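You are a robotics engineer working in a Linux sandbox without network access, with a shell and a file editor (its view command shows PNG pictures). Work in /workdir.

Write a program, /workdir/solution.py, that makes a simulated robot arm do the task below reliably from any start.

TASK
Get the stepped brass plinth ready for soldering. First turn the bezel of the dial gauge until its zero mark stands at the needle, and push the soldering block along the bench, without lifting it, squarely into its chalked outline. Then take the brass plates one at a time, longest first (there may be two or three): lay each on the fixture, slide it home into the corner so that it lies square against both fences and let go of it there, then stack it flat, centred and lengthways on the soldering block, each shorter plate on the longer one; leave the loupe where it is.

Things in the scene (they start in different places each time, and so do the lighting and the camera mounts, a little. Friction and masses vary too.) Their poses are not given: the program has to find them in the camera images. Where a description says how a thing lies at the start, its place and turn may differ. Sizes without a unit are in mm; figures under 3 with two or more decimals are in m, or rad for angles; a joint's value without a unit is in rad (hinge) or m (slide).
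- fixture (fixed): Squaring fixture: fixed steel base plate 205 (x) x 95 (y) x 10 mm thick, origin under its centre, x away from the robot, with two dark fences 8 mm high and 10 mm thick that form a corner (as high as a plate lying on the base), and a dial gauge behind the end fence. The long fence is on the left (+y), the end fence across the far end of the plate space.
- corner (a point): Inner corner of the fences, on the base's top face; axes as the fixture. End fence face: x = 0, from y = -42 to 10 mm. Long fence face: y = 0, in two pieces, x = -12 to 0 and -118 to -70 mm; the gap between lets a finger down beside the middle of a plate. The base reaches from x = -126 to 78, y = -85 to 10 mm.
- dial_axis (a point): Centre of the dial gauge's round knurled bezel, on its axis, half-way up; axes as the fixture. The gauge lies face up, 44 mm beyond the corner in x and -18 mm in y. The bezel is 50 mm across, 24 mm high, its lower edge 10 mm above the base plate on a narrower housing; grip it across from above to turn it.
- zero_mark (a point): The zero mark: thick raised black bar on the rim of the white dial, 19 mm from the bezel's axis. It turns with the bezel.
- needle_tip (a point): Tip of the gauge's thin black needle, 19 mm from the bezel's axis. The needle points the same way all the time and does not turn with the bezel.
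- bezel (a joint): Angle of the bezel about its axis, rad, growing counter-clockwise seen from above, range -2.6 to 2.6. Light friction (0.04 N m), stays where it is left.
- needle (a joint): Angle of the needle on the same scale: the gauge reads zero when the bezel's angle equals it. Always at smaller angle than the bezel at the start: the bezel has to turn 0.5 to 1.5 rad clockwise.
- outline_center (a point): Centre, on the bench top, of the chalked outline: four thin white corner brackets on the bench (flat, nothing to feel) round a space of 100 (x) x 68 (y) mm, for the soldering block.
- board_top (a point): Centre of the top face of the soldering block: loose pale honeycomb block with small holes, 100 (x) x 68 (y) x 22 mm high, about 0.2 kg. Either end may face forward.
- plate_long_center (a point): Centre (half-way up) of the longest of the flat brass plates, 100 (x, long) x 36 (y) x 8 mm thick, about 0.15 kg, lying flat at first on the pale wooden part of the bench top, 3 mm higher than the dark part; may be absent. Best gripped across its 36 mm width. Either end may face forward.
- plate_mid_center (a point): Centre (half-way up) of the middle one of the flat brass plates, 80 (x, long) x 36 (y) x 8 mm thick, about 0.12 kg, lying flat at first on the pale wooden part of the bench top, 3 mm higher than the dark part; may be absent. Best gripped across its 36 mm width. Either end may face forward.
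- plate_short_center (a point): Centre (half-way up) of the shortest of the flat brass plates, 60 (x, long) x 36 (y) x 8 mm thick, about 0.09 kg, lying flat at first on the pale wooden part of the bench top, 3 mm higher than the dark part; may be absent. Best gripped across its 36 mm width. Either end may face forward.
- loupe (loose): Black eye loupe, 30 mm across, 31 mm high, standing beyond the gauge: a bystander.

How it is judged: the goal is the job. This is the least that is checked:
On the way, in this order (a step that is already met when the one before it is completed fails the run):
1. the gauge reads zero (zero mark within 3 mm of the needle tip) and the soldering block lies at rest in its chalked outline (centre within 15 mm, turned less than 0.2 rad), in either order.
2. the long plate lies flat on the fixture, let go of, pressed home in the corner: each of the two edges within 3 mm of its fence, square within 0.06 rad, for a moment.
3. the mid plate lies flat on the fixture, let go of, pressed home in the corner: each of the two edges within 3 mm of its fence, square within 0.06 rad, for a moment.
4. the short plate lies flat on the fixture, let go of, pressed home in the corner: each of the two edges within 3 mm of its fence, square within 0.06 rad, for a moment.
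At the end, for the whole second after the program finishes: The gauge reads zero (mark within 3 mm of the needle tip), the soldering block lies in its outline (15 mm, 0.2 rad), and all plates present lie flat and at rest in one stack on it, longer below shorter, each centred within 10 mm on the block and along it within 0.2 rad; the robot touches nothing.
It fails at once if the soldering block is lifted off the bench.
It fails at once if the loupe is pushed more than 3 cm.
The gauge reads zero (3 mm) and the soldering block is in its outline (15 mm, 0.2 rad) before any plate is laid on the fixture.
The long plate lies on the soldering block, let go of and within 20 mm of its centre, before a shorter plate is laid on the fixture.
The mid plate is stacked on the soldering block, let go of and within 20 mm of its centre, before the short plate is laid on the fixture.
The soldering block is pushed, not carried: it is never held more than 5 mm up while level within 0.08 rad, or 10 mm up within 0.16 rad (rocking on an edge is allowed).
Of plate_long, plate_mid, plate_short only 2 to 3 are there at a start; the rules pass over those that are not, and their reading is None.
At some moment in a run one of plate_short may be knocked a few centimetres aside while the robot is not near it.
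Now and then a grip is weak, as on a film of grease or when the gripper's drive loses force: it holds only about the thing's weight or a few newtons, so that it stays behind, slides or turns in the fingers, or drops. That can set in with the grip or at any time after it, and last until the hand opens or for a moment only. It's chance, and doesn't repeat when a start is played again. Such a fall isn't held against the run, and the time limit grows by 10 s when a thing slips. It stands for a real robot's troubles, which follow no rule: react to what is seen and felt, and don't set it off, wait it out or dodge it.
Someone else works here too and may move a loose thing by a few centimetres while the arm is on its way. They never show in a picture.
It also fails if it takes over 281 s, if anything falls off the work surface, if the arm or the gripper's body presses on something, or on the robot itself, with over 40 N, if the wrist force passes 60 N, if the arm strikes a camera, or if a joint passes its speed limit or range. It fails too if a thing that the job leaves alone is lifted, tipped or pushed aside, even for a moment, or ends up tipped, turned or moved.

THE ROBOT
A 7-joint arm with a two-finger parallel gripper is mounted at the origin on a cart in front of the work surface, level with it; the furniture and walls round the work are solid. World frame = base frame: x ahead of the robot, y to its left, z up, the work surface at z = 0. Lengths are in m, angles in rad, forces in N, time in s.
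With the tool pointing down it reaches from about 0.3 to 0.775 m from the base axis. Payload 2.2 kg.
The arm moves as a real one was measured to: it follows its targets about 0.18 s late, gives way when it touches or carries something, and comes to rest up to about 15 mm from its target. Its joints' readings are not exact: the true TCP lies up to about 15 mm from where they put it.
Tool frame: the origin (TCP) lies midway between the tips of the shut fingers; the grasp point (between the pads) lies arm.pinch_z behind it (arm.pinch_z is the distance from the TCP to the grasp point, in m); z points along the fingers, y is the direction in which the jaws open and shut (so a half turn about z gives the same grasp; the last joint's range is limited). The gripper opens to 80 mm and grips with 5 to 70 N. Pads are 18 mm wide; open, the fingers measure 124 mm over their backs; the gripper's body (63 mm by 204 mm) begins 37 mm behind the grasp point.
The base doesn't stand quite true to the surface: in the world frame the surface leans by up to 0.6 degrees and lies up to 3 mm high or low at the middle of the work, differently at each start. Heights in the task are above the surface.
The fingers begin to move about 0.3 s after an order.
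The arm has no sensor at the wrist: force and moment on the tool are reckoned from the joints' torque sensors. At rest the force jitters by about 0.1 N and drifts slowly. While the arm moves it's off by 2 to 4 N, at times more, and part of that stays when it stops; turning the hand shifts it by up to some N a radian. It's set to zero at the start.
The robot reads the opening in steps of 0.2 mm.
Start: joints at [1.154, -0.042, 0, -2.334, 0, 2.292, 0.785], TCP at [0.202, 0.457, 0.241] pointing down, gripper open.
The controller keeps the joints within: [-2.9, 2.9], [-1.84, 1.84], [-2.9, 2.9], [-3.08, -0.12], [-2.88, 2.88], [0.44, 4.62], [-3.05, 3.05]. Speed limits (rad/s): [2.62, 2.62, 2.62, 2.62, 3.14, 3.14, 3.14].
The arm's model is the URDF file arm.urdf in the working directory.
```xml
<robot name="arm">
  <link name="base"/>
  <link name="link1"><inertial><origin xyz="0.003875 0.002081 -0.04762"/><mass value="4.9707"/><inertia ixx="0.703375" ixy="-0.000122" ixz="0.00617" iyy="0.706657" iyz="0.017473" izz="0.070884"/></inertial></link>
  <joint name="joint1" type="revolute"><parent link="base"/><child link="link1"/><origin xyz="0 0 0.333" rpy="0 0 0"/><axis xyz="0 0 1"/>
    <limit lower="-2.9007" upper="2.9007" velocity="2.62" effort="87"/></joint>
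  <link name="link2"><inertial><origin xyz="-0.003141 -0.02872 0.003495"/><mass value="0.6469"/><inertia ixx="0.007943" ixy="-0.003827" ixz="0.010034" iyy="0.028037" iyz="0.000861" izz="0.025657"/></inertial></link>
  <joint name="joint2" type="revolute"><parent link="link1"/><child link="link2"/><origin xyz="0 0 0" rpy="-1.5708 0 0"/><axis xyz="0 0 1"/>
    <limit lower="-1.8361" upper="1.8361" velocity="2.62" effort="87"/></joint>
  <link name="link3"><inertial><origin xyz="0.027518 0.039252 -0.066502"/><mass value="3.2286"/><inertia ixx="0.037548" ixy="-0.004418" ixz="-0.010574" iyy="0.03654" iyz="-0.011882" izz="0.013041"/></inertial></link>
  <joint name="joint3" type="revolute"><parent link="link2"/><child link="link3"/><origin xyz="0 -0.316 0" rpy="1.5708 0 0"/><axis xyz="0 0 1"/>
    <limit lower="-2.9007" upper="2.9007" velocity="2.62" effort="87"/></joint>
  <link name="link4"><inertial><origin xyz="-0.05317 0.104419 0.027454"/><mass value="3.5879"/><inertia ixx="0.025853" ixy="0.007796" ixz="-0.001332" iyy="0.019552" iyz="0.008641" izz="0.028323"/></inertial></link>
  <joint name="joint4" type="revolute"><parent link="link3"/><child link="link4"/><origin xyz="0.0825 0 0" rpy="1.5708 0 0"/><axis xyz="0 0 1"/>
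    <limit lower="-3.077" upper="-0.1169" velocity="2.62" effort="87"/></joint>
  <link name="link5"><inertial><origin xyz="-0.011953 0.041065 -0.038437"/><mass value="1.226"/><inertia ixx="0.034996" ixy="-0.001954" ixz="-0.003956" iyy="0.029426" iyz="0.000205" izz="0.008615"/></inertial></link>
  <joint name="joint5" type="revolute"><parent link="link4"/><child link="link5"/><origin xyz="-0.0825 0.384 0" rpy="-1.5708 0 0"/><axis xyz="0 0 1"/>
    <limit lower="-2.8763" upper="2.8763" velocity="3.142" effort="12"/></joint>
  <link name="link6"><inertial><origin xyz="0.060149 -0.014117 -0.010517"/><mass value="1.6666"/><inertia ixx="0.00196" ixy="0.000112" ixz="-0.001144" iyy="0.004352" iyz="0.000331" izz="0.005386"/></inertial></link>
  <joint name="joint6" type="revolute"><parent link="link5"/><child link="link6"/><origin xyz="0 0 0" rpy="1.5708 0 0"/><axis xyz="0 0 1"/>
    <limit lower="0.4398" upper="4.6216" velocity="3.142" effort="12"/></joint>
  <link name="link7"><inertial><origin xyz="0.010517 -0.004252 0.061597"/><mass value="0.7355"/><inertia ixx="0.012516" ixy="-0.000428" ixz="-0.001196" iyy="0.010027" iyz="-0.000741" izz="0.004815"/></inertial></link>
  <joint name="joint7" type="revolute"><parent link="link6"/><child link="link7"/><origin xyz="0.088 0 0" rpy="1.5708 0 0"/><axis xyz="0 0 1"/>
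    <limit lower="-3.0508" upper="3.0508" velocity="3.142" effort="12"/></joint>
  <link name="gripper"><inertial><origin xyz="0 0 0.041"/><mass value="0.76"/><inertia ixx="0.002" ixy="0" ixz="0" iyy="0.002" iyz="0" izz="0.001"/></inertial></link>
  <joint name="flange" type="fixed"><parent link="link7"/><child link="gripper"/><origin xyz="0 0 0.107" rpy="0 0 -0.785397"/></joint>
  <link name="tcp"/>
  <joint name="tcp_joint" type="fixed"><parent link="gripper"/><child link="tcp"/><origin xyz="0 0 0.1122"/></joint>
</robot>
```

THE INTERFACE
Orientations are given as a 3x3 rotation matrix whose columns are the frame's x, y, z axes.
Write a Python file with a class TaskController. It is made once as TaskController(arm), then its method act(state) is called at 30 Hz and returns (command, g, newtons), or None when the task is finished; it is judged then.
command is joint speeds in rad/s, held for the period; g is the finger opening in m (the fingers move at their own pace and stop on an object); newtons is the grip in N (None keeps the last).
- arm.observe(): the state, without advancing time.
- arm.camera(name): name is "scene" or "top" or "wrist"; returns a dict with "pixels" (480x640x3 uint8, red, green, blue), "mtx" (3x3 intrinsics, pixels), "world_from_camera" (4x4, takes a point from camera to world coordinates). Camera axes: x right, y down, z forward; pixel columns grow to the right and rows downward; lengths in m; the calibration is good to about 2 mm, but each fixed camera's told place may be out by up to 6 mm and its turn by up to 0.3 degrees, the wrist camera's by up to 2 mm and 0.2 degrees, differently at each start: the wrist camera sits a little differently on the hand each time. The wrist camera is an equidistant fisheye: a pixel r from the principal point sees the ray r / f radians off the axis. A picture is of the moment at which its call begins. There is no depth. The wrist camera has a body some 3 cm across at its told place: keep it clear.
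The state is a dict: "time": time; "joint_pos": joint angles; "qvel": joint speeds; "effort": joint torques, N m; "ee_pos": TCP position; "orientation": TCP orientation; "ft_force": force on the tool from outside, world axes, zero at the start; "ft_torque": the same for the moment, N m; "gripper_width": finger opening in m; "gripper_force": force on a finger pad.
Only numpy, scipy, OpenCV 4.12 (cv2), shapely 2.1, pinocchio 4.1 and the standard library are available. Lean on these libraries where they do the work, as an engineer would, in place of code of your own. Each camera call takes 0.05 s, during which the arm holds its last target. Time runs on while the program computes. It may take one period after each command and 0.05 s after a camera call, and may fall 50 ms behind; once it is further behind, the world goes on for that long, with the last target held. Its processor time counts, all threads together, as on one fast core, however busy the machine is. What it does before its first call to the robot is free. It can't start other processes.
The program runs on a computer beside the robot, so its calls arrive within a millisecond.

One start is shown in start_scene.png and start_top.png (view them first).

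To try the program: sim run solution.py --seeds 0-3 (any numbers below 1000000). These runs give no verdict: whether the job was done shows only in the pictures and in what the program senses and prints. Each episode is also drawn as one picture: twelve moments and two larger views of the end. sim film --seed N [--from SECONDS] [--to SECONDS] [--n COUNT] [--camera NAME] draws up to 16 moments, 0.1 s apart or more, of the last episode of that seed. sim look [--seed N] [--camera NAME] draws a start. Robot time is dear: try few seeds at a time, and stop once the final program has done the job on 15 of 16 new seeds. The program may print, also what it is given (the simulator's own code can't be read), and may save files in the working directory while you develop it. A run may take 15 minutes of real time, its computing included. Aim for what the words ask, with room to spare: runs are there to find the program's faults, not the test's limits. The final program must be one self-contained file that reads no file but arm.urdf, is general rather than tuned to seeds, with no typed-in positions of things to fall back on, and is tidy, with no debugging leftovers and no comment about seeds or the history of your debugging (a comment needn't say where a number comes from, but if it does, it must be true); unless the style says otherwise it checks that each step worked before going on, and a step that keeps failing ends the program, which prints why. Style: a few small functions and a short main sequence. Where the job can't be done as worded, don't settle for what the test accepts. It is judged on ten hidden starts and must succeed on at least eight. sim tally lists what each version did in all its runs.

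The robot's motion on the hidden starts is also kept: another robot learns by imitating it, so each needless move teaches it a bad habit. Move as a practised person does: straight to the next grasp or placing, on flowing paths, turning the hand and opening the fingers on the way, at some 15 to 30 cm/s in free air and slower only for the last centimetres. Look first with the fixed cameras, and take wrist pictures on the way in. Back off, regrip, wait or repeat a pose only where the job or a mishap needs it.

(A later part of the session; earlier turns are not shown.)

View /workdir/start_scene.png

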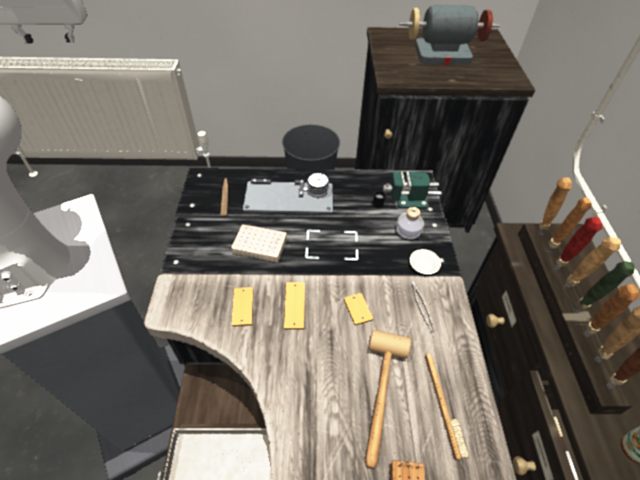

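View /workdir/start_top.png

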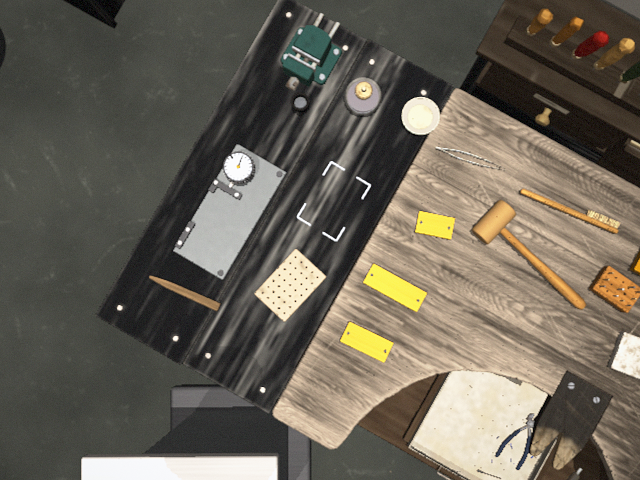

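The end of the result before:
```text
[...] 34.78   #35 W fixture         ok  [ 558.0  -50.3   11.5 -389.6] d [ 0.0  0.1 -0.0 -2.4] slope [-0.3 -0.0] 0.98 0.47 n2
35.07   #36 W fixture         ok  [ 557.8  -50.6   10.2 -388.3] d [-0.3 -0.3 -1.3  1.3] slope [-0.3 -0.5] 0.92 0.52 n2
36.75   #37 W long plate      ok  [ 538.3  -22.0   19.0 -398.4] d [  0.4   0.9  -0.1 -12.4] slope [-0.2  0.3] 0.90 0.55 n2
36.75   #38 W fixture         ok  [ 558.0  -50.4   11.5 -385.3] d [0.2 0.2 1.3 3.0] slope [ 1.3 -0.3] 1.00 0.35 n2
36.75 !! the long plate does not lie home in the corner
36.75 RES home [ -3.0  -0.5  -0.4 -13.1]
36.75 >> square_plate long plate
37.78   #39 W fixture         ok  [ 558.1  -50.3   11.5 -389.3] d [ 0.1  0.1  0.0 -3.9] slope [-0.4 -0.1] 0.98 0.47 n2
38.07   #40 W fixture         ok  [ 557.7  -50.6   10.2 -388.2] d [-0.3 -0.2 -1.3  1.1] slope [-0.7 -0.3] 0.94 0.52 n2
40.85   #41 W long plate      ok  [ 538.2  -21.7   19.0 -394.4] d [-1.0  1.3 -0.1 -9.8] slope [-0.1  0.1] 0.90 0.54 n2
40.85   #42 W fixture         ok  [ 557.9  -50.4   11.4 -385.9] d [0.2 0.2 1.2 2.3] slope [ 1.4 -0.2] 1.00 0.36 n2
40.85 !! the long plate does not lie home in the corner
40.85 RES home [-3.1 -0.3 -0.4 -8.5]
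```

```bash
cd /workdir; python3 dev/show.py 1 p 3 4 6 11 14 15 18 20 21; python3 dev/show.py 1 t 3.9 11 3;echo;  python3 dev/show.py 1 t 18.4 24 1
```

View /workdir/m.png

```text
3.93 [607.7 -55.9  88.1 356.2] err [-2.7  0.5 -1.8 -5.3] F [-0.4  0.3  0.1] w 68.3 f 0.0 o 68
4.13 [628.2 -59.0  63.0 357.8] err [ 3.1 -1.4 -9.0 -3.7] F [-1.1  0.0 -1.4] w 68.0 f 0.0 o 68
4.23 [631.4 -59.4  62.3 358.1] err [ 3.9 -1.5 -4.3 -3.1] F [-2.0  0.4 -0.9] w 68.0 f 0.0 o 68
4.33 [629.7 -59.2  62.0 358.1] err [ 2.2 -0.7  1.9 -2.2] F [-2.1  1.1  0.7] w 68.0 f 0.0 o 68
4.43 [627.8 -59.1  55.0 358.0] err [ 0.2  0.0  4.5 -0.9] F [-2.4  0.5  0.2] w 68.0 f 0.0 o 68
4.53 [627.0 -59.2  42.6 357.8] err [-0.9  0.2  2.1  0.3] F [-2.0  0.8 -0.4] w 68.0 f 0.0 o 0
4.63 [626.9 -59.5  30.6 358.3] err [-1.3 -0.1 -2.8  1.7] F [-2.2  0.5 -0.2] w 68.0 f 0.0 o 0
4.73 [627.7 -59.6  25.0 358.5] err [-0.6 -0.5 -5.5  2.4] F [-1.9  1.3 -1.3] w 68.0 f 0.0 o 0
4.83 [628.9 -59.7  26.9 358.6] err [ 0.5 -0.9 -3.5  2.4] F [-1.4  1.1  0.5] w 66.9 f 0.0 o 0
4.93 [629.9 -59.7  30.7 358.8] err [ 1.4 -1.3  0.2  2.6] F [-2.0  0.4  0.3] w 58.7 f 0.0 o 0
5.03 [630.0 -59.5  32.1 359.0] err [ 1.6 -1.2  1.7  2.8] F [-1.9  0.9  0.3] w 49.6 f 20.1 o 0
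5.13 [630.0 -59.4  32.1 359.0] err [ 1.6 -1.1  1.6  2.9] F [-1.1 -0.1  1.8] w 49.6 f 20.0 o 0
5.23 [630.0 -59.4  32.1 357.0] err [ 1.6 -1.1  1.6  6.1] F [-0.9  0.3  1.9] w 49.6 f 20.0 o 0
5.33 [630.0 -59.4  32.1 336.5] err [ 1.6 -1.0  1.6 12.5] F [-1.0  0.7  2.0] w 49.6 f 20.0 o 0
5.43 [629.9 -59.4  32.1 281.5] err [ 1.6 -0.9  1.6 16.5] F [-1.7 -0.2  2.3] w 49.6 f 20.0 o 0
5.53 [629.9 -59.4  32.0 189.1] err [ 1.7 -0.7  1.6 17.4] F [-0.7  1.0  2.3] w 49.6 f 20.0 o 0
5.63 [629.9 -59.4  32.0  64.5] err [ 1.7 -0.5  1.6 16.5] F [-2.5  0.2  3.0] w 49.6 f 20.0 o 0
5.73 [629.9 -59.3  32.0 -83.0] err [ 1.8 -0.2  1.6 14.3] F [-2.4  0.8  3.9] w 49.6 f 20.0 o 0
5.83 [ 629.9  -59.3   32.0 -241.6] err [ 1.8  0.1  1.5 10.8] F [-2.4  0.6  2.9] w 49.6 f 20.0 o 0
5.93 [ 629.9  -59.2   32.0 -398.2] err [1.7 0.5 1.5 6.3] F [-3.2  0.7  3.1] w 49.6 f 20.0 o 0
6.03 [ 629.9  -59.2   32.0 -539.5] err [1.6 0.7 1.5 1.3] F [-2.1 -0.1  3.5] w 49.6 f 20.0 o 0
6.13 [ 629.9  -59.1   32.0 -654.3] err [ 1.5  0.9  1.5 -3.3] F [-3.0  0.2  1.9] w 49.6 f 20.0 o 0
6.23 [ 629.9  -59.1   32.0 -734.8] err [ 1.4  1.0  1.5 -6.6] F [-3.2  0.3  2.3] w 49.6 f 20.0 o 0
6.33 [ 629.9  -59.1   32.0 -778.8] err [ 1.4  1.1  1.5 -7.6] F [-3.6  0.2  1.9] w 49.6 f 20.0 o 0
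6.43 [ 629.9  -59.1   32.0 -791.7] err [ 1.3  1.1  1.5 -4.6] F [-3.4  0.1  2.4] w 49.6 f 20.0 o 0
6.53 [ 629.9  -59.1   32.0 -791.3] err [ 1.3  1.1  1.5 -4.3] F [-3.3  0.0  2.6] w 49.6 f 20.0 o 66
6.68 [ 629.9  -59.1   32.0 -791.2] err [ 1.1  1.0  1.3 -4.1] F [-4.2 -1.0  3.1] w 49.6 f 20.0 o 66
6.78 [ 630.1  -59.1   32.1 -791.0] err [ 0.1  0.1  0.1 -3.9] F [-4.8 -1.8  0.5] w 49.6 f 20.0 o 66
6.88 [ 630.0  -59.1   32.1 -790.8] err [ 0.1  0.1  0.1 -3.8] F [-4.7 -1.4  1.2] w 49.6 f 20.0 o 66
6.98 [ 629.5  -58.9   31.6 -789.5] err [-0.4 -0.1 -0.4 -2.5] F [-4.9 -1.1  0.2] w 55.7 f 0.0 o 66
7.08 [ 629.0  -58.5   30.8 -788.8] err [-1.0 -0.2 -1.2 -1.8] F [-4.2 -1.5  0.0] w 64.1 f 0.0 o 68
7.23 [ 629.0  -58.5   30.7 -788.8] err [-1.0 -0.2 -1.3 -2.6] F [-4.2 -1.6  0.2] w 65.9 f 0.0 o 68
7.33 [ 629.0  -58.5   30.8 -780.1] err [-1.0 -0.2 -1.7 -8.1] F [-4.5 -1.7  0.4] w 65.9 f 0.0 o 68
7.43 [ 629.2  -58.5   31.2 -741.7] err [ -0.8   0.0  -2.7 -11.9] F [-4.8 -1.8 -0.4] w 65.9 f 0.0 o 68
7.53 [ 629.7  -58.6   33.2 -667.3] err [ -0.3   0.4  -3.3 -13.9] F [-4.7 -1.3 -0.6] w 67.7 f 0.0 o 68
7.63 [ 629.9  -58.6   37.1 -557.9] err [  0.1   0.6  -3.0 -13.8] F [-2.5 -0.4 -0.6] w 68.0 f 0.0 o 68
7.73 [ 629.8  -58.6   42.6 -420.2] err [  0.2   0.6  -2.1 -11.9] F [-3.3 -0.0 -0.0] w 68.0 f 0.0 o 68
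7.83 [ 629.3  -58.5   48.7 -265.2] err [ 0.1  0.5 -1.1 -8.7] F [-3.9 -0.0 -0.6] w 68.0 f 0.0 o 68
7.93 [ 628.8  -58.5   54.5 -105.6] err [-0.1  0.5 -0.6 -4.3] F [-2.7 -0.5  0.0] w 68.0 f 0.0 o 68
8.03 [628.4 -58.4  59.4  44.9] err [-0.2  0.6 -0.5  0.6] F [-3.0  0.8  0.5] w 68.0 f 0.0 o 68
8.13 [628.2 -58.4  63.5 174.1] err [-0.1  0.6 -0.7  5.4] F [-1.5  1.0  0.2] w 68.0 f 0.0 o 68
8.23 [628.2 -58.4  66.6 271.9] err [ 0.1  0.6 -0.7  8.9] F [-1.9  1.7 -0.6] w 68.0 f 0.0 o 68
8.73 [628.4 -58.4  69.8 378.0] err [ 0.4  0.4 -0.8 18.1] F [-2.1  1.0 -0.2] w 68.0 f 0.0 o 68
8.83 [628.4 -58.4  69.8 376.5] err [ 0.4  0.4 -1.1  7.2] F [-2.4  1.0  0.1] w 68.0 f 0.0 o 68
8.93 [628.4 -58.5  69.8 368.3] err [ 0.4  0.4 -0.8  8.3] F [-2.5  0.9 -0.3] w 68.0 f 0.0 o 68
9.03 [628.3 -58.4  69.5 361.1] err [0.3 0.4 0.8 3.4] F [-2.1  0.8  0.1] w 68.0 f 0.0 o 68
9.13 [627.3 -58.4  65.7 362.1] err [-0.5  0.9  3.0 -0.9] F [-2.0 -0.0  1.7] w 68.0 f 0.0 o 68
9.23 [626.4 -58.3  56.1 370.2] err [-1.4  1.3  3.0 -1.4] F [-1.2  0.9  0.9] w 68.0 f 0.0 o 68
9.33 [626.0 -58.2  43.2 381.2] err [-1.7  1.6  0.4  0.4] F [-1.6  1.3  0.4] w 68.0 f 0.0 o 0
9.43 [626.3 -58.3  32.2 389.6] err [-1.5  1.4 -2.7  1.8] F [-1.7  0.2 -0.8] w 68.0 f 0.0 o 0
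9.53 [627.2 -58.5  27.5 393.0] err [-0.8  0.9 -3.5  1.6] F [-1.4  0.7 -0.4] w 68.0 f 0.0 o 0
9.63 [628.6 -58.7  29.2 393.0] err [ 0.5  0.2 -1.8  1.6] F [-2.0  1.0  0.3] w 68.0 f 0.0 o 0
9.73 [629.5 -58.8  32.4 393.0] err [ 1.3 -0.3  1.4  1.6] F [-1.1  1.1  1.1] w 61.9 f 0.0 o 0
9.83 [629.6 -58.8  33.3 393.0] err [ 1.4 -0.3  2.3  1.6] F [-2.1  1.0  0.5] w 52.3 f 0.0 o 0
9.93 [629.7 -59.5  33.2 392.5] err [ 1.2 -0.9  2.2  1.1] F [-0.0 -0.0  0.5] w 49.5 f 20.0 o 0
10.03 [629.7 -59.5  33.2 392.5] err [ 1.2 -0.9  2.2  0.7] F [-0.2 -0.4  0.4] w 49.5 f 20.0 o 0
10.13 [629.7 -59.5  33.2 392.7] err [ 1.2 -0.9  2.2 -1.7] F [-0.2 -0.3  0.7] w 49.5 f 20.0 o 0
10.23 [629.7 -59.5  33.2 395.6] err [ 1.2 -0.9  2.2 -2.5] F [-0.1 -0.5  0.7] w 49.5 f 20.0 o 0
10.33 [629.7 -59.5  33.2 399.0] err [ 1.2 -0.9  2.2 -1.1] F [-0.1 -0.5  1.0] w 49.5 f 20.0 o 0
10.48 [629.7 -59.5  33.2 399.3] err [ 1.2 -0.9  2.2 -0.8] F [-0.1 -0.5  1.6] w 49.5 f 20.0 o 66
10.58 [629.7 -59.5  33.2 399.3] err [ 0.7 -0.5  1.2 -0.8] F [-0.5 -0.4  1.7] w 49.5 f 20.0 o 66
10.68 [629.8 -59.5  33.2 399.3] err [ 0.1 -0.0  0.0 -0.8] F [-1.2 -0.0  1.2] w 49.5 f 20.0 o 66
10.78 [629.7 -59.5  33.2 399.3] err [ 0.0 -0.0 -0.0 -0.8] F [-2.0  0.8 -0.1] w 50.7 f 0.0 o 66
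10.88 [628.8 -59.4  32.2 399.3] err [-0.8  0.4 -1.0 -0.8] F [-0.7  0.4 -0.0] w 58.7 f 0.0 o 66

18.40 [ 422.0 -358.0   81.0  981.9] err [0.1 1.5 4.9 3.9] F [0.1 0.4 2.2] w 49.9 f 0.0 o 50
18.43 [ 422.4 -358.3   77.5  982.0] err [0.0 1.6 5.7 4.3] F [-0.0  0.9  1.6] w 49.9 f 0.0 o 50
18.52 [ 423.7 -359.4   63.8  981.0] err [-0.3  1.5  5.6  3.9] F [0.9 0.1 1.6] w 49.9 f 0.0 o 50
18.55 [ 424.0 -359.7   56.9  980.2] err [-0.4  1.0  4.9  3.1] F [-0.2 -0.4  0.3] w 49.9 f 0.0 o 50
18.58 [ 424.2 -359.8   49.8  979.7] err [-0.4  0.8  4.2  2.5] F [ 0.7 -0.2 -0.7] w 49.9 f 0.0 o 50
18.62 [ 424.4 -360.0   42.6  979.4] err [-0.4  0.6  3.3  2.1] F [0.0 0.1 0.7] w 49.9 f 0.0 o 50
18.65 [ 424.6 -360.1   35.4  979.4] err [-0.4  0.3  2.0  1.8] F [ 0.4 -0.8  0.6] w 49.9 f 0.0 o 50
18.68 [ 424.7 -360.3   28.3  979.4] err [-0.4  0.2  0.3  1.5] F [ 0.5  0.0 -0.7] w 49.9 f 0.0 o 50
18.72 [ 424.8 -360.4   21.6  979.4] err [-0.4  0.0 -0.7  1.2] F [-0.7 -0.7 -1.7] w 49.9 f 0.0 o 50
18.75 [ 424.9 -360.4   15.8  979.4] err [-0.4 -0.0 -1.8  0.9] F [ 0.3 -0.6 -1.5] w 49.9 f 0.0 o 50
18.78 [ 425.0 -360.5   11.1  979.4] err [-0.4 -0.1 -2.6  0.6] F [ 0.1  1.0 -2.0] w 49.9 f 0.0 o 50
18.82 [ 425.0 -360.5    7.4  979.4] err [-0.4 -0.1 -3.1  0.3] F [ 0.1  0.4 -1.2] w 49.9 f 0.0 o 50
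18.85 [ 425.5 -360.9    7.2  979.4] err [-0.4 -0.7 -0.9  0.1] F [ 0.3 -0.4  1.4] w 49.9 f 0.0 o 0
18.88 [ 426.2 -361.5    7.8  979.4] err [-0.5 -1.7 -0.3  0.1] F [-0.3 -0.4  0.1] w 49.9 f 0.0 o 0
18.92 [ 426.8 -362.0    8.2  979.4] err [-0.6 -2.4  0.1  0.1] F [-0.4 -0.7  0.9] w 49.9 f 0.0 o 0
18.95 [ 427.0 -362.2    8.7  979.4] err [-0.6 -2.8  0.6  0.1] F [-0.5 -0.6 -0.4] w 49.9 f 0.0 o 0
18.98 [ 426.8 -362.0    9.2  979.4] err [-0.6 -2.4  1.1  0.1] F [-0.4 -0.9  0.5] w 49.9 f 0.0 o 0
19.02 [ 426.3 -361.6    9.7  979.4] err [-0.4 -1.6  1.6  0.1] F [-0.6 -0.4  0.8] w 49.9 f 0.0 o 0
19.05 [ 425.9 -361.3    9.8  979.4] err [-0.1 -0.6  1.6  0.1] F [-0.5 -0.2  0.4] w 49.9 f 0.0 o 0
19.08 [ 425.6 -361.0    9.4  979.4] err [-0.0 -0.2  1.3  0.1] F [-0.8 -0.7  0.1] w 49.9 f 0.0 o 0
19.12 [ 425.3 -360.8    9.0  979.4] err [0.0 0.2 0.8 0.1] F [-0.6 -0.4  0.1] w 49.9 f 0.0 o 0
19.15 [ 425.1 -360.5    8.3  979.4] err [0.1 0.6 0.2 0.1] F [-0.8 -0.2  0.3] w 49.9 f 0.0 o 0
19.18 [ 424.7 -360.3    7.6  979.4] err [ 0.1  1.0 -0.5  0.1] F [-0.5 -0.1  0.6] w 48.8 f 0.0 o 0
19.22 [ 424.5 -360.1    7.0  979.4] err [ 0.2  1.3 -1.2  0.1] F [ 0.1 -4.6  4.9] w 46.6 f 3.0 o 0
19.25 [ 425.0 -360.4    7.1  979.4] err [ 0.1  0.7 -1.1  0.1] F [-0.3 -0.9  1.0] w 43.8 f 0.0 o 0
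19.28 [ 425.0 -360.4    7.1  979.4] err [ 0.1  0.7 -1.1  0.2] F [-0.3 -0.8  0.6] w 40.8 f 0.1 o 0
19.32 [ 425.0 -360.4    7.1  979.4] err [ 0.1  0.7 -1.1  0.2] F [-0.1 -2.1  0.2] w 37.5 f 0.4 o 0
19.35 [ 425.0 -360.4    7.1  979.4] err [ 0.1  0.7 -1.1  0.2] F [ 0.5 -0.7  0.9] w 35.6 f 40.0 o 0
19.38 [ 425.0 -360.4    7.1  979.4] err [ 0.1  0.7 -1.1  0.2] F [ 0.2 -0.8  0.9] w 35.5 f 40.0 o 0
19.42 [ 425.0 -360.4    7.1  979.4] err [ 0.1  0.7 -1.1  0.2] F [ 0.2 -0.8  0.9] w 35.5 f 40.0 o 0
19.45 [ 425.0 -360.4    7.1  979.4] err [ 0.1  0.7 -1.1  0.2] F [ 0.1 -0.8  1.0] w 35.5 f 40.0 o 0
19.48 [ 425.0 -360.4    7.1  979.4] err [ 0.1  0.7 -1.3  0.2] F [ 0.1 -0.8  0.9] w 35.5 f 40.0 o 0
19.52 [ 425.0 -360.4    7.1  979.4] err [ 0.1  0.7 -1.8  0.1] F [-0.1 -0.9 -0.9] w 35.5 f 40.0 o 0
19.55 [ 425.0 -360.4    7.3  979.4] err [ 0.1  0.7 -2.9  0.2] F [-0.2 -0.9 -1.8] w 35.5 f 40.0 o 0
19.58 [ 424.9 -360.4    7.9  979.4] err [ 0.1  0.7 -4.4  0.1] F [-0.3 -0.9 -2.5] w 35.5 f 40.0 o 0
19.62 [ 424.9 -360.3    9.3  979.4] err [ 0.1  0.8 -6.0  0.2] F [-0.2 -0.3 -2.7] w 35.5 f 40.0 o 0
19.65 [ 424.8 -360.3   11.7  979.4] err [ 0.1  0.9 -7.4  0.2] F [-0.1  0.6 -3.0] w 35.5 f 40.0 o 0
19.68 [ 424.8 -360.3   15.3  979.4] err [ 0.1  0.9 -8.5  0.2] F [-1.0  0.9 -3.2] w 35.5 f 40.0 o 0
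19.72 [ 424.8 -360.3   20.1  979.4] err [ 0.1  0.9 -9.1  0.2] F [-0.2  0.9 -4.3] w 35.5 f 40.0 o 0
19.75 [ 424.9 -360.4   26.1  979.4] err [ 0.1  0.8 -9.1  0.2] F [-0.8 -0.0 -4.0] w 35.5 f 40.0 o 0
19.78 [ 425.0 -360.5   33.0  979.4] err [ 0.1  0.6 -8.4  0.4] F [-0.6 -0.3 -2.8] w 35.5 f 40.0 o 0
19.82 [ 425.1 -360.5   40.7  979.5] err [-0.1  0.4 -7.2  1.2] F [-0.1 -0.1 -2.6] w 35.5 f 40.0 o 0
19.85 [ 425.3 -360.5   48.7  979.1] err [-0.5  0.2 -5.6  2.6] F [-0.6 -1.0 -2.8] w 35.5 f 40.0 o 0
19.88 [ 425.4 -360.1   56.8  977.6] err [-0.8  0.0 -3.7  4.1] F [-1.1 -0.1 -1.9] w 35.5 f 40.0 o 0
19.92 [ 425.6 -359.4   64.5  974.5] err [-1.2 -0.0 -1.7  5.6] F [-0.6 -0.2 -0.3] w 35.5 f 40.0 o 0
19.95 [ 425.9 -358.1   71.6  969.5] err [-1.6 -0.0  0.2  6.9] F [-0.7 -0.2 -0.3] w 35.5 f 40.0 o 0
19.98 [ 426.3 -356.1   77.6  962.2] err [-1.8  0.1  1.9  8.0] F [-0.7  0.1 -0.2] w 35.5 f 40.0 o 0
20.02 [ 426.9 -353.5   82.3  952.6] err [-2.0  0.3  3.1  8.9] F [-1.2 -0.0 -0.2] w 35.5 f 40.0 o 0
20.05 [ 427.6 -350.3   85.7  940.5] err [-2.1  0.6  3.8  9.6] F [-2.2  0.2 -0.4] w 35.5 f 40.0 o 0
20.08 [ 428.6 -346.3   87.6  925.9] err [-2.1  0.9  4.0 10.2] F [-2.1  0.3  0.4] w 35.5 f 40.0 o 0
20.12 [ 429.6 -341.6   88.0  908.9] err [-2.1  1.4  3.0 10.7] F [-0.8 -0.3  0.3] w 35.5 f 40.0 o 0
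20.15 [ 430.8 -336.1   87.3  889.3] err [-2.0  2.0  2.3 11.2] F [-1.4 -0.1 -0.3] w 35.5 f 40.0 o 0
20.18 [ 432.4 -330.2   85.7  867.3] err [-1.9  2.3  0.7 11.6] F [-2.0 -0.4 -0.1] w 35.5 f 40.0 o 0
20.22 [ 434.4 -323.8   83.7  842.9] err [-1.8  2.5 -1.3 12.1] F [-2.4  0.2 -2.4] w 35.5 f 40.0 o 0
20.25 [ 436.5 -316.8   81.7  816.0] err [-1.7  2.6 -3.3 12.4] F [-1.4  0.2 -2.6] w 35.5 f 40.0 o 0
20.28 [ 439.1 -309.4   80.0  786.8] err [-1.6  2.5 -5.0 12.7] F [-1.1  0.4 -2.3] w 35.5 f 40.0 o 0
20.32 [ 442.0 -301.6   78.7  755.2] err [-1.5  2.2 -6.3 13.0] F [-1.6  0.1 -3.0] w 35.5 f 40.0 o 0
20.35 [ 445.1 -293.5   77.9  721.5] err [-1.3  1.7 -7.1 13.0] F [-1.7  0.7 -2.5] w 35.5 f 40.0 o 0
20.38 [ 448.5 -284.9   77.7  685.8] err [-1.2  1.2 -7.3 13.0] F [-0.2 -1.0 -1.7] w 35.5 f 40.0 o 0
20.42 [ 452.0 -275.9   77.9  648.2] err [-1.0  0.6 -7.1 12.9] F [-1.5 -0.4 -3.1] w 35.5 f 40.0 o 0
20.45 [ 455.5 -266.5   78.6  608.8] err [-0.8  0.1 -6.4 12.6] F [-1.7 -0.7 -2.2] w 35.5 f 40.0 o 0
20.48 [ 459.2 -256.7   79.5  567.9] err [-0.6 -0.3 -5.5 12.1] F [-2.1 -0.1 -1.9] w 35.5 f 40.0 o 0
20.52 [ 462.8 -246.5   80.7  525.6] err [-0.5 -0.6 -4.3 11.8] F [-1.4  0.3 -0.4] w 35.5 f 40.0 o 0
20.55 [ 466.4 -235.9   81.8  482.3] err [-0.3 -0.7 -3.2 11.2] F [-1.6 -0.6 -1.5] w 35.5 f 40.0 o 0
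20.58 [ 469.9 -225.1   82.9  438.1] err [-0.2 -0.6 -2.1 10.5] F [-1.4 -1.0 -0.7] w 35.5 f 40.0 o 0
20.62 [ 473.4 -213.9   83.8  393.3] err [-0.2 -0.5 -1.2  9.9] F [-2.4 -0.5 -1.4] w 35.5 f 40.0 o 0
20.65 [ 476.8 -202.7   84.5  348.0] err [-0.3 -0.1 -0.5  9.2] F [-1.4 -0.6 -0.4] w 35.5 f 40.0 o 0
20.68 [ 480.1 -191.3   84.9  302.6] err [-0.5  0.2 -0.1  8.4] F [-3.7  0.2 -0.5] w 35.5 f 40.0 o 0
20.72 [ 483.4 -179.9   85.1  257.2] err [-0.7  0.6  0.1  7.7] F [-1.9  0.2 -0.7] w 35.5 f 40.0 o 0
20.75 [ 486.6 -168.6   85.0  212.0] err [-1.0  0.9 -0.0  6.7] F [-2.9 -0.1 -1.0] w 35.5 f 40.0 o 0
20.78 [ 489.8 -157.5   84.7  167.3] err [-1.2  1.2 -0.3  5.8] F [-1.8 -0.8 -1.2] w 35.5 f 40.0 o 0
20.82 [ 493.0 -146.6   84.5  123.3] err [-1.6  1.4 -0.5  4.9] F [-2.4  0.7 -2.6] w 35.5 f 40.0 o 0
20.85 [ 496.1 -136.1   84.2   80.3] err [-1.9  1.6 -0.8  3.8] F [-2.6  0.3 -2.4] w 35.5 f 40.0 o 0
20.88 [ 499.1 -125.8   83.9   38.3] err [-2.2  1.7 -1.1  2.7] F [-3.0  0.6 -2.0] w 35.5 f 40.0 o 0
20.92 [ 502.1 -115.9   83.6   -2.3] err [-2.5  1.6 -1.4  1.7] F [-3.7  0.4 -1.6] w 35.5 f 40.0 o 0
20.95 [ 505.1 -106.5   83.4  -41.4] err [-2.6  1.6 -1.6  0.5] F [-2.5  0.6 -1.5] w 35.5 f 40.0 o 0
20.98 [508.1 -97.6  83.1 -78.7] err [-2.6  1.4 -1.9 -0.6] F [-2.3  0.5 -1.4] w 35.5 f 40.0 o 0
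21.02 [ 511.0  -89.2   83.0 -114.1] err [-2.5  1.3 -2.0 -1.5] F [-2.7  0.1 -1.4] w 35.5 f 40.0 o 0
21.05 [ 513.8  -81.3   82.8 -147.3] err [-2.3  1.2 -2.2 -2.5] F [-2.8 -0.3 -1.7] w 35.5 f 40.0 o 0
21.08 [ 516.5  -73.9   82.8 -178.3] err [-2.1  1.1 -2.2 -3.4] F [-2.9  0.5 -1.7] w 35.5 f 40.0 o 0
21.12 [ 518.9  -67.0   82.7 -206.9] err [-1.9  1.0 -2.3 -4.1] F [-3.7  0.2 -1.7] w 35.5 f 40.0 o 0
21.15 [ 521.1  -60.7   82.8 -233.1] err [-1.8  1.0 -2.2 -4.8] F [-2.3  0.3 -2.7] w 35.5 f 40.0 o 0
21.18 [ 523.1  -55.0   82.8 -256.8] err [-1.7  1.0 -2.2 -5.3] F [-2.0  0.6 -1.7] w 35.5 f 40.0 o 0
21.22 [ 524.9  -49.8   82.9 -277.9] err [-1.6  1.0 -2.1 -5.7] F [-3.1 -0.0 -1.4] w 35.5 f 40.0 o 0
21.30 [ 528.5  -39.5   83.4 -319.6] err [-1.4  1.2 -1.6 -6.3] F [-3.6  1.4 -1.0] w 35.5 f 40.0 o 0
21.33 [ 529.5  -36.5   83.6 -331.0] err [-1.4  1.2 -1.4 -5.5] F [-4.0  0.9 -1.3] w 35.5 f 40.0 o 0
21.37 [ 530.4  -34.2   83.7 -339.7] err [-1.3  0.9 -0.9 -3.4] F [-3.9  0.1 -1.1] w 35.5 f 40.0 o 0
21.40 [ 531.0  -32.4   83.8 -347.9] err [-1.2  0.5  0.1 -2.0] F [-3.6 -0.7 -0.7] w 35.5 f 40.0 o 0
21.43 [ 531.5  -31.0   83.5 -356.9] err [-1.2  0.1  1.5 -2.3] F [-3.5 -0.5 -0.0] w 35.5 f 40.0 o 0
21.47 [ 531.7  -29.8   82.4 -364.8] err [-1.3 -0.3  3.0 -2.2] F [-4.3 -0.1  1.1] w 35.5 f 40.0 o 0
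21.50 [ 531.8  -28.9   80.2 -372.1] err [-1.5 -0.6  4.1 -2.5] F [-4.2  0.1  1.1] w 35.5 f 40.0 o 0
21.58 [ 531.9  -27.0   69.3 -386.2] err [-2.0 -0.8  5.0 -4.1] F [-2.8  0.2  0.3] w 35.5 f 40.0 o 0
21.62 [ 531.8  -26.5   63.3 -389.6] err [-2.1 -0.9  4.8 -2.5] F [-4.2 -0.7 -0.8] w 35.5 f 40.0 o 0
21.65 [ 531.7  -26.1   57.0 -391.9] err [-2.5 -0.6  4.4 -4.9] F [-4.2 -0.1 -0.7] w 35.5 f 40.0 o 0
21.68 [ 531.6  -25.7   50.4 -393.1] err [-2.6 -0.3  3.8 -5.9] F [-4.1 -0.5 -0.1] w 35.5 f 40.0 o 0
21.72 [ 531.8  -25.6   43.5 -392.9] err [-2.5 -0.1  2.7 -5.6] F [-4.0  0.5 -0.9] w 35.5 f 40.0 o 0
21.75 [ 532.1  -25.6   36.5 -392.9] err [-2.2  0.0  1.1 -5.3] F [-3.3  0.0 -1.3] w 35.5 f 40.0 o 0
21.78 [ 532.4  -25.6   29.7 -392.9] err [-1.8  0.1 -0.0 -5.1] F [-2.7  0.6 -2.1] w 35.5 f 40.0 o 0
21.82 [ 532.7  -25.6   23.5 -392.9] err [-1.5  0.2 -1.3 -4.8] F [-4.0  0.8 -1.9] w 35.5 f 40.0 o 0
21.85 [ 533.0  -25.6   18.2 -392.9] err [-1.3  0.2 -2.4 -4.6] F [-4.3 -0.3 -2.4] w 35.5 f 40.0 o 0
21.88 [ 533.2  -25.6   14.0 -392.9] err [-1.0  0.3 -3.4 -4.4] F [-4.1 -0.4 -2.2] w 35.5 f 40.0 o 0
21.92 [ 533.5  -25.7   12.7 -392.5] err [-0.7  0.4 -2.0 -3.8] F [-4.5 -1.8  1.2] w 35.6 f 40.0 o 0
21.95 [ 534.7  -25.7   13.4 -392.2] err [ 0.4  0.8 -1.3 -3.5] F [-4.5 -1.7 -1.6] w 35.6 f 40.0 o 0
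21.98 [ 535.7  -25.8   14.0 -392.2] err [ 1.4  1.1 -0.7 -3.5] F [-4.9 -1.7 -2.5] w 35.6 f 40.0 o 0
22.02 [ 536.4  -25.8   14.6 -392.0] err [ 2.0  1.3 -0.1 -3.3] F [-3.0 -0.6 -2.3] w 35.6 f 40.0 o 0
22.05 [ 536.3  -25.8   15.1 -391.6] err [ 2.0  1.3  0.6 -2.9] F [-3.7 -0.9 -2.0] w 35.6 f 40.0 o 0
22.08 [ 535.9  -25.8   15.4 -391.3] err [ 1.7  1.0  1.3 -2.6] F [-3.8 -0.6 -0.5] w 35.6 f 40.0 o 0
22.12 [ 535.5  -25.7   15.0 -391.2] err [ 1.5  0.4  2.3 -2.5] F [-3.5 -0.8 -0.9] w 35.6 f 40.0 o 0
22.15 [ 534.9  -25.5   13.9 -390.9] err [ 0.5  0.0  1.2 -2.2] F [-2.9 -0.5 -0.7] w 35.6 f 40.0 o 0
22.18 [ 534.0  -25.2   12.4 -390.4] err [-0.9 -0.4 -0.2 -1.7] F [-8.9 -6.9 29.4] w 35.6 f 62.5 o 0
22.22 [ 534.4  -25.2   12.7 -390.3] err [-1.2 -0.8 -0.0 -1.7] F [-3.7 -0.9 -0.4] w 35.6 f 40.1 o 0
22.25 [ 534.6  -25.0   12.6 -390.0] err [-1.7 -1.2 -0.1 -1.3] F [-6.0 -4.2  5.2] w 35.5 f 45.5 o 0
22.28 [ 534.7  -25.0   12.7 -390.0] err [-2.5 -1.9 -0.0 -1.3] F [-4.9 -2.8  1.6] w 35.5 f 42.0 o 0
22.32 [ 535.0  -24.9   12.7 -389.7] err [-3.1 -2.5 -0.0 -1.0] F [-4.9 -2.2  1.3] w 35.6 f 41.7 o 0
22.35 [ 535.6  -24.6   12.6 -389.1] err [-3.6 -2.9 -0.1 -0.5] F [-7.1 -4.2  5.5] w 35.5 f 45.3 o 0
22.38 [ 536.2  -24.4   12.7 -388.6] err [-4.1 -3.3  0.0  0.1] F [-4.6 -1.5  0.2] w 35.6 f 40.7 o 0
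22.42 [ 537.4  -23.9   12.6 -387.7] err [-4.1 -3.2 -0.1  1.0] F [-5.9 -2.6  2.3] w 35.6 f 42.7 o 0
22.45 [ 538.6  -23.4   12.6 -386.6] err [-4.1 -3.1 -0.1  2.1] F [-6.8 -3.6  3.4] w 35.5 f 43.9 o 0
22.48 [ 539.4  -23.1   12.6 -385.9] err [-4.2 -3.2 -0.1  2.8] F [-12.0  -7.9  11.7] w 35.6 f 45.6 o 0
22.52 [ 539.4  -23.1   12.7 -385.9] err [-4.9 -3.8 -0.0  2.8] F [-7.6 -4.6  2.8] w 35.6 f 42.4 o 0
22.55 [ 539.4  -23.1   12.7 -385.9] err [-5.4 -4.3 -0.0  2.8] F [-8.4 -5.0  4.0] w 35.6 f 43.0 o 0
22.58 [ 539.4  -23.1   12.7 -385.9] err [-5.8 -4.6 -0.0  2.8] F [-8.7 -5.0  4.6] w 35.6 f 42.9 o 0
22.62 [ 539.4  -23.1   12.7 -385.9] err [-6.2 -5.0  0.0  2.8] F [-9.6 -5.3  5.1] w 35.6 f 42.9 o 0
22.65 [ 539.4  -23.1   12.7 -385.9] err [-6.2 -5.0  0.0  2.8] F [-9.7 -5.3  5.1] w 35.6 f 42.9 o 0
22.68 [ 539.4  -23.1   12.7 -385.9] err [-6.2 -5.0  0.0  2.8] F [-9.6 -5.4  5.3] w 35.6 f 43.0 o 0
22.72 [ 539.4  -23.1   12.7 -385.9] err [-6.2 -5.0  0.0  2.8] F [-9.6 -5.3  5.2] w 35.6 f 43.0 o 0
22.75 [ 539.4  -23.1   12.7 -385.8] err [-6.2 -5.0  0.0  2.8] F [-9.5 -5.6  5.2] w 35.6 f 43.0 o 0
22.78 [ 539.4  -23.1   12.7 -385.8] err [-6.2 -5.0  0.0  2.8] F [-9.4 -5.8  5.3] w 35.6 f 43.0 o 0
22.82 [ 539.4  -23.1   12.7 -385.8] err [-6.2 -5.0 -0.0  2.9] F [-9.4 -5.9  5.3] w 35.6 f 43.0 o 50
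22.85 [ 539.4  -23.1   12.7 -385.8] err [-6.2 -5.0  0.0  2.9] F [-9.3 -6.0  5.2] w 35.6 f 43.0 o 50
22.88 [ 539.4  -23.1   12.7 -385.8] err [-6.2 -5.0  0.0  2.9] F [-9.4 -5.9  5.3] w 35.6 f 43.0 o 50
22.92 [ 539.4  -23.1   12.7 -385.8] err [-6.2 -5.0  0.0  2.9] F [-9.4 -6.0  5.3] w 35.6 f 43.0 o 50
22.95 [ 539.4  -23.1   12.7 -385.8] err [-5.8 -4.6  0.0  2.8] F [-9.5 -5.6  5.3] w 35.6 f 43.0 o 50
22.98 [ 539.3  -23.1   12.6 -385.9] err [-4.5 -3.7 -0.0  2.8] F [-7.0 -3.9  4.3] w 35.6 f 42.6 o 50
23.02 [ 539.1  -23.2   12.6 -386.1] err [-0.2 -0.2 -0.1  2.6] F [-3.6  0.3  0.6] w 35.6 f 40.3 o 50
23.05 [ 538.9  -23.2   12.6 -386.1] err [-0.4 -0.3 -0.1  2.6] F [-3.7  0.6  1.0] w 35.6 f 40.6 o 50
23.08 [ 538.8  -23.2   12.6 -386.0] err [-0.5 -0.3 -0.1  2.6] F [-4.4  0.5  2.0] w 35.6 f 41.0 o 50
23.12 [ 539.0  -23.1   12.5 -385.9] err [-0.4 -0.2 -0.2  2.7] F [-10.4  -3.7  11.6] w 35.5 f 47.3 o 50
23.15 [ 539.2  -23.1   12.6 -386.0] err [-0.2 -0.1 -0.1  2.7] F [-4.9 -1.8  3.0] w 36.7 f 1.1 o 50
23.18 [ 539.4  -23.1   12.6 -386.2] err [ 0.0  0.0 -0.0  2.5] F [-4.3  0.3  1.0] w 38.9 f 0.0 o 50
23.22 [ 539.5  -22.8   12.6 -386.3] err [ 0.0  0.2 -0.1  2.3] F [-3.7  0.3  0.7] w 41.8 f 0.0 o 50
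23.25 [ 539.4  -22.7   12.6 -386.5] err [-0.1  0.3 -0.1  2.2] F [-4.0  0.0  1.3] w 44.7 f 0.3 o 50
23.28 [ 539.3  -22.7   12.5 -386.6] err [-0.2  0.3 -0.1  2.1] F [-4.0  0.2  1.7] w 47.4 f 0.4 o 50
23.32 [ 539.3  -22.7   12.5 -386.6] err [-0.2  0.3 -0.2  2.1] F [-3.9 -0.4  2.1] w 48.7 f 0.7 o 50
23.35 [ 539.3  -22.7   12.5 -386.6] err [-0.2  0.3 -0.2  2.0] F [-4.0 -0.1  2.3] w 49.3 f 0.7 o 50
23.38 [ 539.3  -22.7   12.5 -386.6] err [-0.2  0.3 -0.2  2.1] F [-3.9 -0.2  2.2] w 49.6 f 0.7 o 50
23.42 [ 539.3  -22.7   12.5 -386.6] err [-0.2  0.3 -0.2  2.1] F [-3.8 -0.1  2.2] w 49.8 f 0.6 o 0
23.55 [ 539.3  -22.7   12.5 -386.6] err [-0.2  0.3 -0.2  2.0] F [-3.8  0.0  2.2] w 49.9 f 0.6 o 0
23.58 [ 539.3  -22.7   12.5 -386.6] err [-0.2  0.3 -0.2  2.0] F [-3.9  0.1  2.0] w 49.9 f 0.6 o 0
23.62 [ 539.3  -22.7   12.5 -386.6] err [-0.2  0.3 -0.2  2.0] F [-3.8 -0.0  2.1] w 49.9 f 0.6 o 0
23.65 [ 539.3  -22.7   12.5 -386.6] err [-0.2  0.3 -0.1  2.0] F [-3.8 -0.1  2.0] w 49.9 f 0.6 o 0
23.68 [ 539.3  -22.7   12.5 -386.6] err [-0.2  0.3 -0.2  2.1] F [-3.7  0.0  1.8] w 49.9 f 0.5 o 0
23.72 [ 539.3  -22.7   12.5 -386.6] err [-0.2  0.3 -0.1  2.0] F [-3.6 -0.0  1.7] w 49.9 f 0.5 o 0
23.75 [ 539.3  -22.7   12.5 -386.6] err [-0.2  0.3 -0.1  2.0] F [-3.6  0.0  1.6] w 49.9 f 0.4 o 0
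23.78 [ 539.3  -22.7   12.5 -386.6] err [-0.2  0.3 -0.1  2.0] F [-3.5  0.2  1.5] w 49.9 f 0.4 o 0
23.82 [ 539.3  -22.7   12.6 -386.6] err [-0.2  0.3 -0.1  2.0] F [-3.4  0.1  1.5] w 49.9 f 0.3 o 0
23.85 [ 539.3  -22.7   12.5 -386.6] err [-0.3  0.3 -0.1  2.1] F [-3.6  0.7  1.8] w 48.8 f 0.4 o 0
23.88 [ 539.3  -22.7   12.5 -386.6] err [-0.3  0.3 -0.1  2.1] F [-3.8  0.8  1.7] w 46.6 f 0.5 o 0
23.92 [ 539.3  -22.7   12.6 -386.6] err [-0.3  0.3 -0.1  2.1] F [-3.7  0.6  1.6] w 43.8 f 0.4 o 0
23.95 [ 539.3  -22.7   12.6 -386.6] err [-0.3  0.3 -0.1  2.1] F [-3.8  1.1  1.5] w 40.8 f 0.5 o 0
23.98 [ 539.3  -22.7   12.6 -386.6] err [-0.3  0.3 -0.1  2.1] F [-3.8  1.1  1.6] w 37.5 f 0.5 o 0
```

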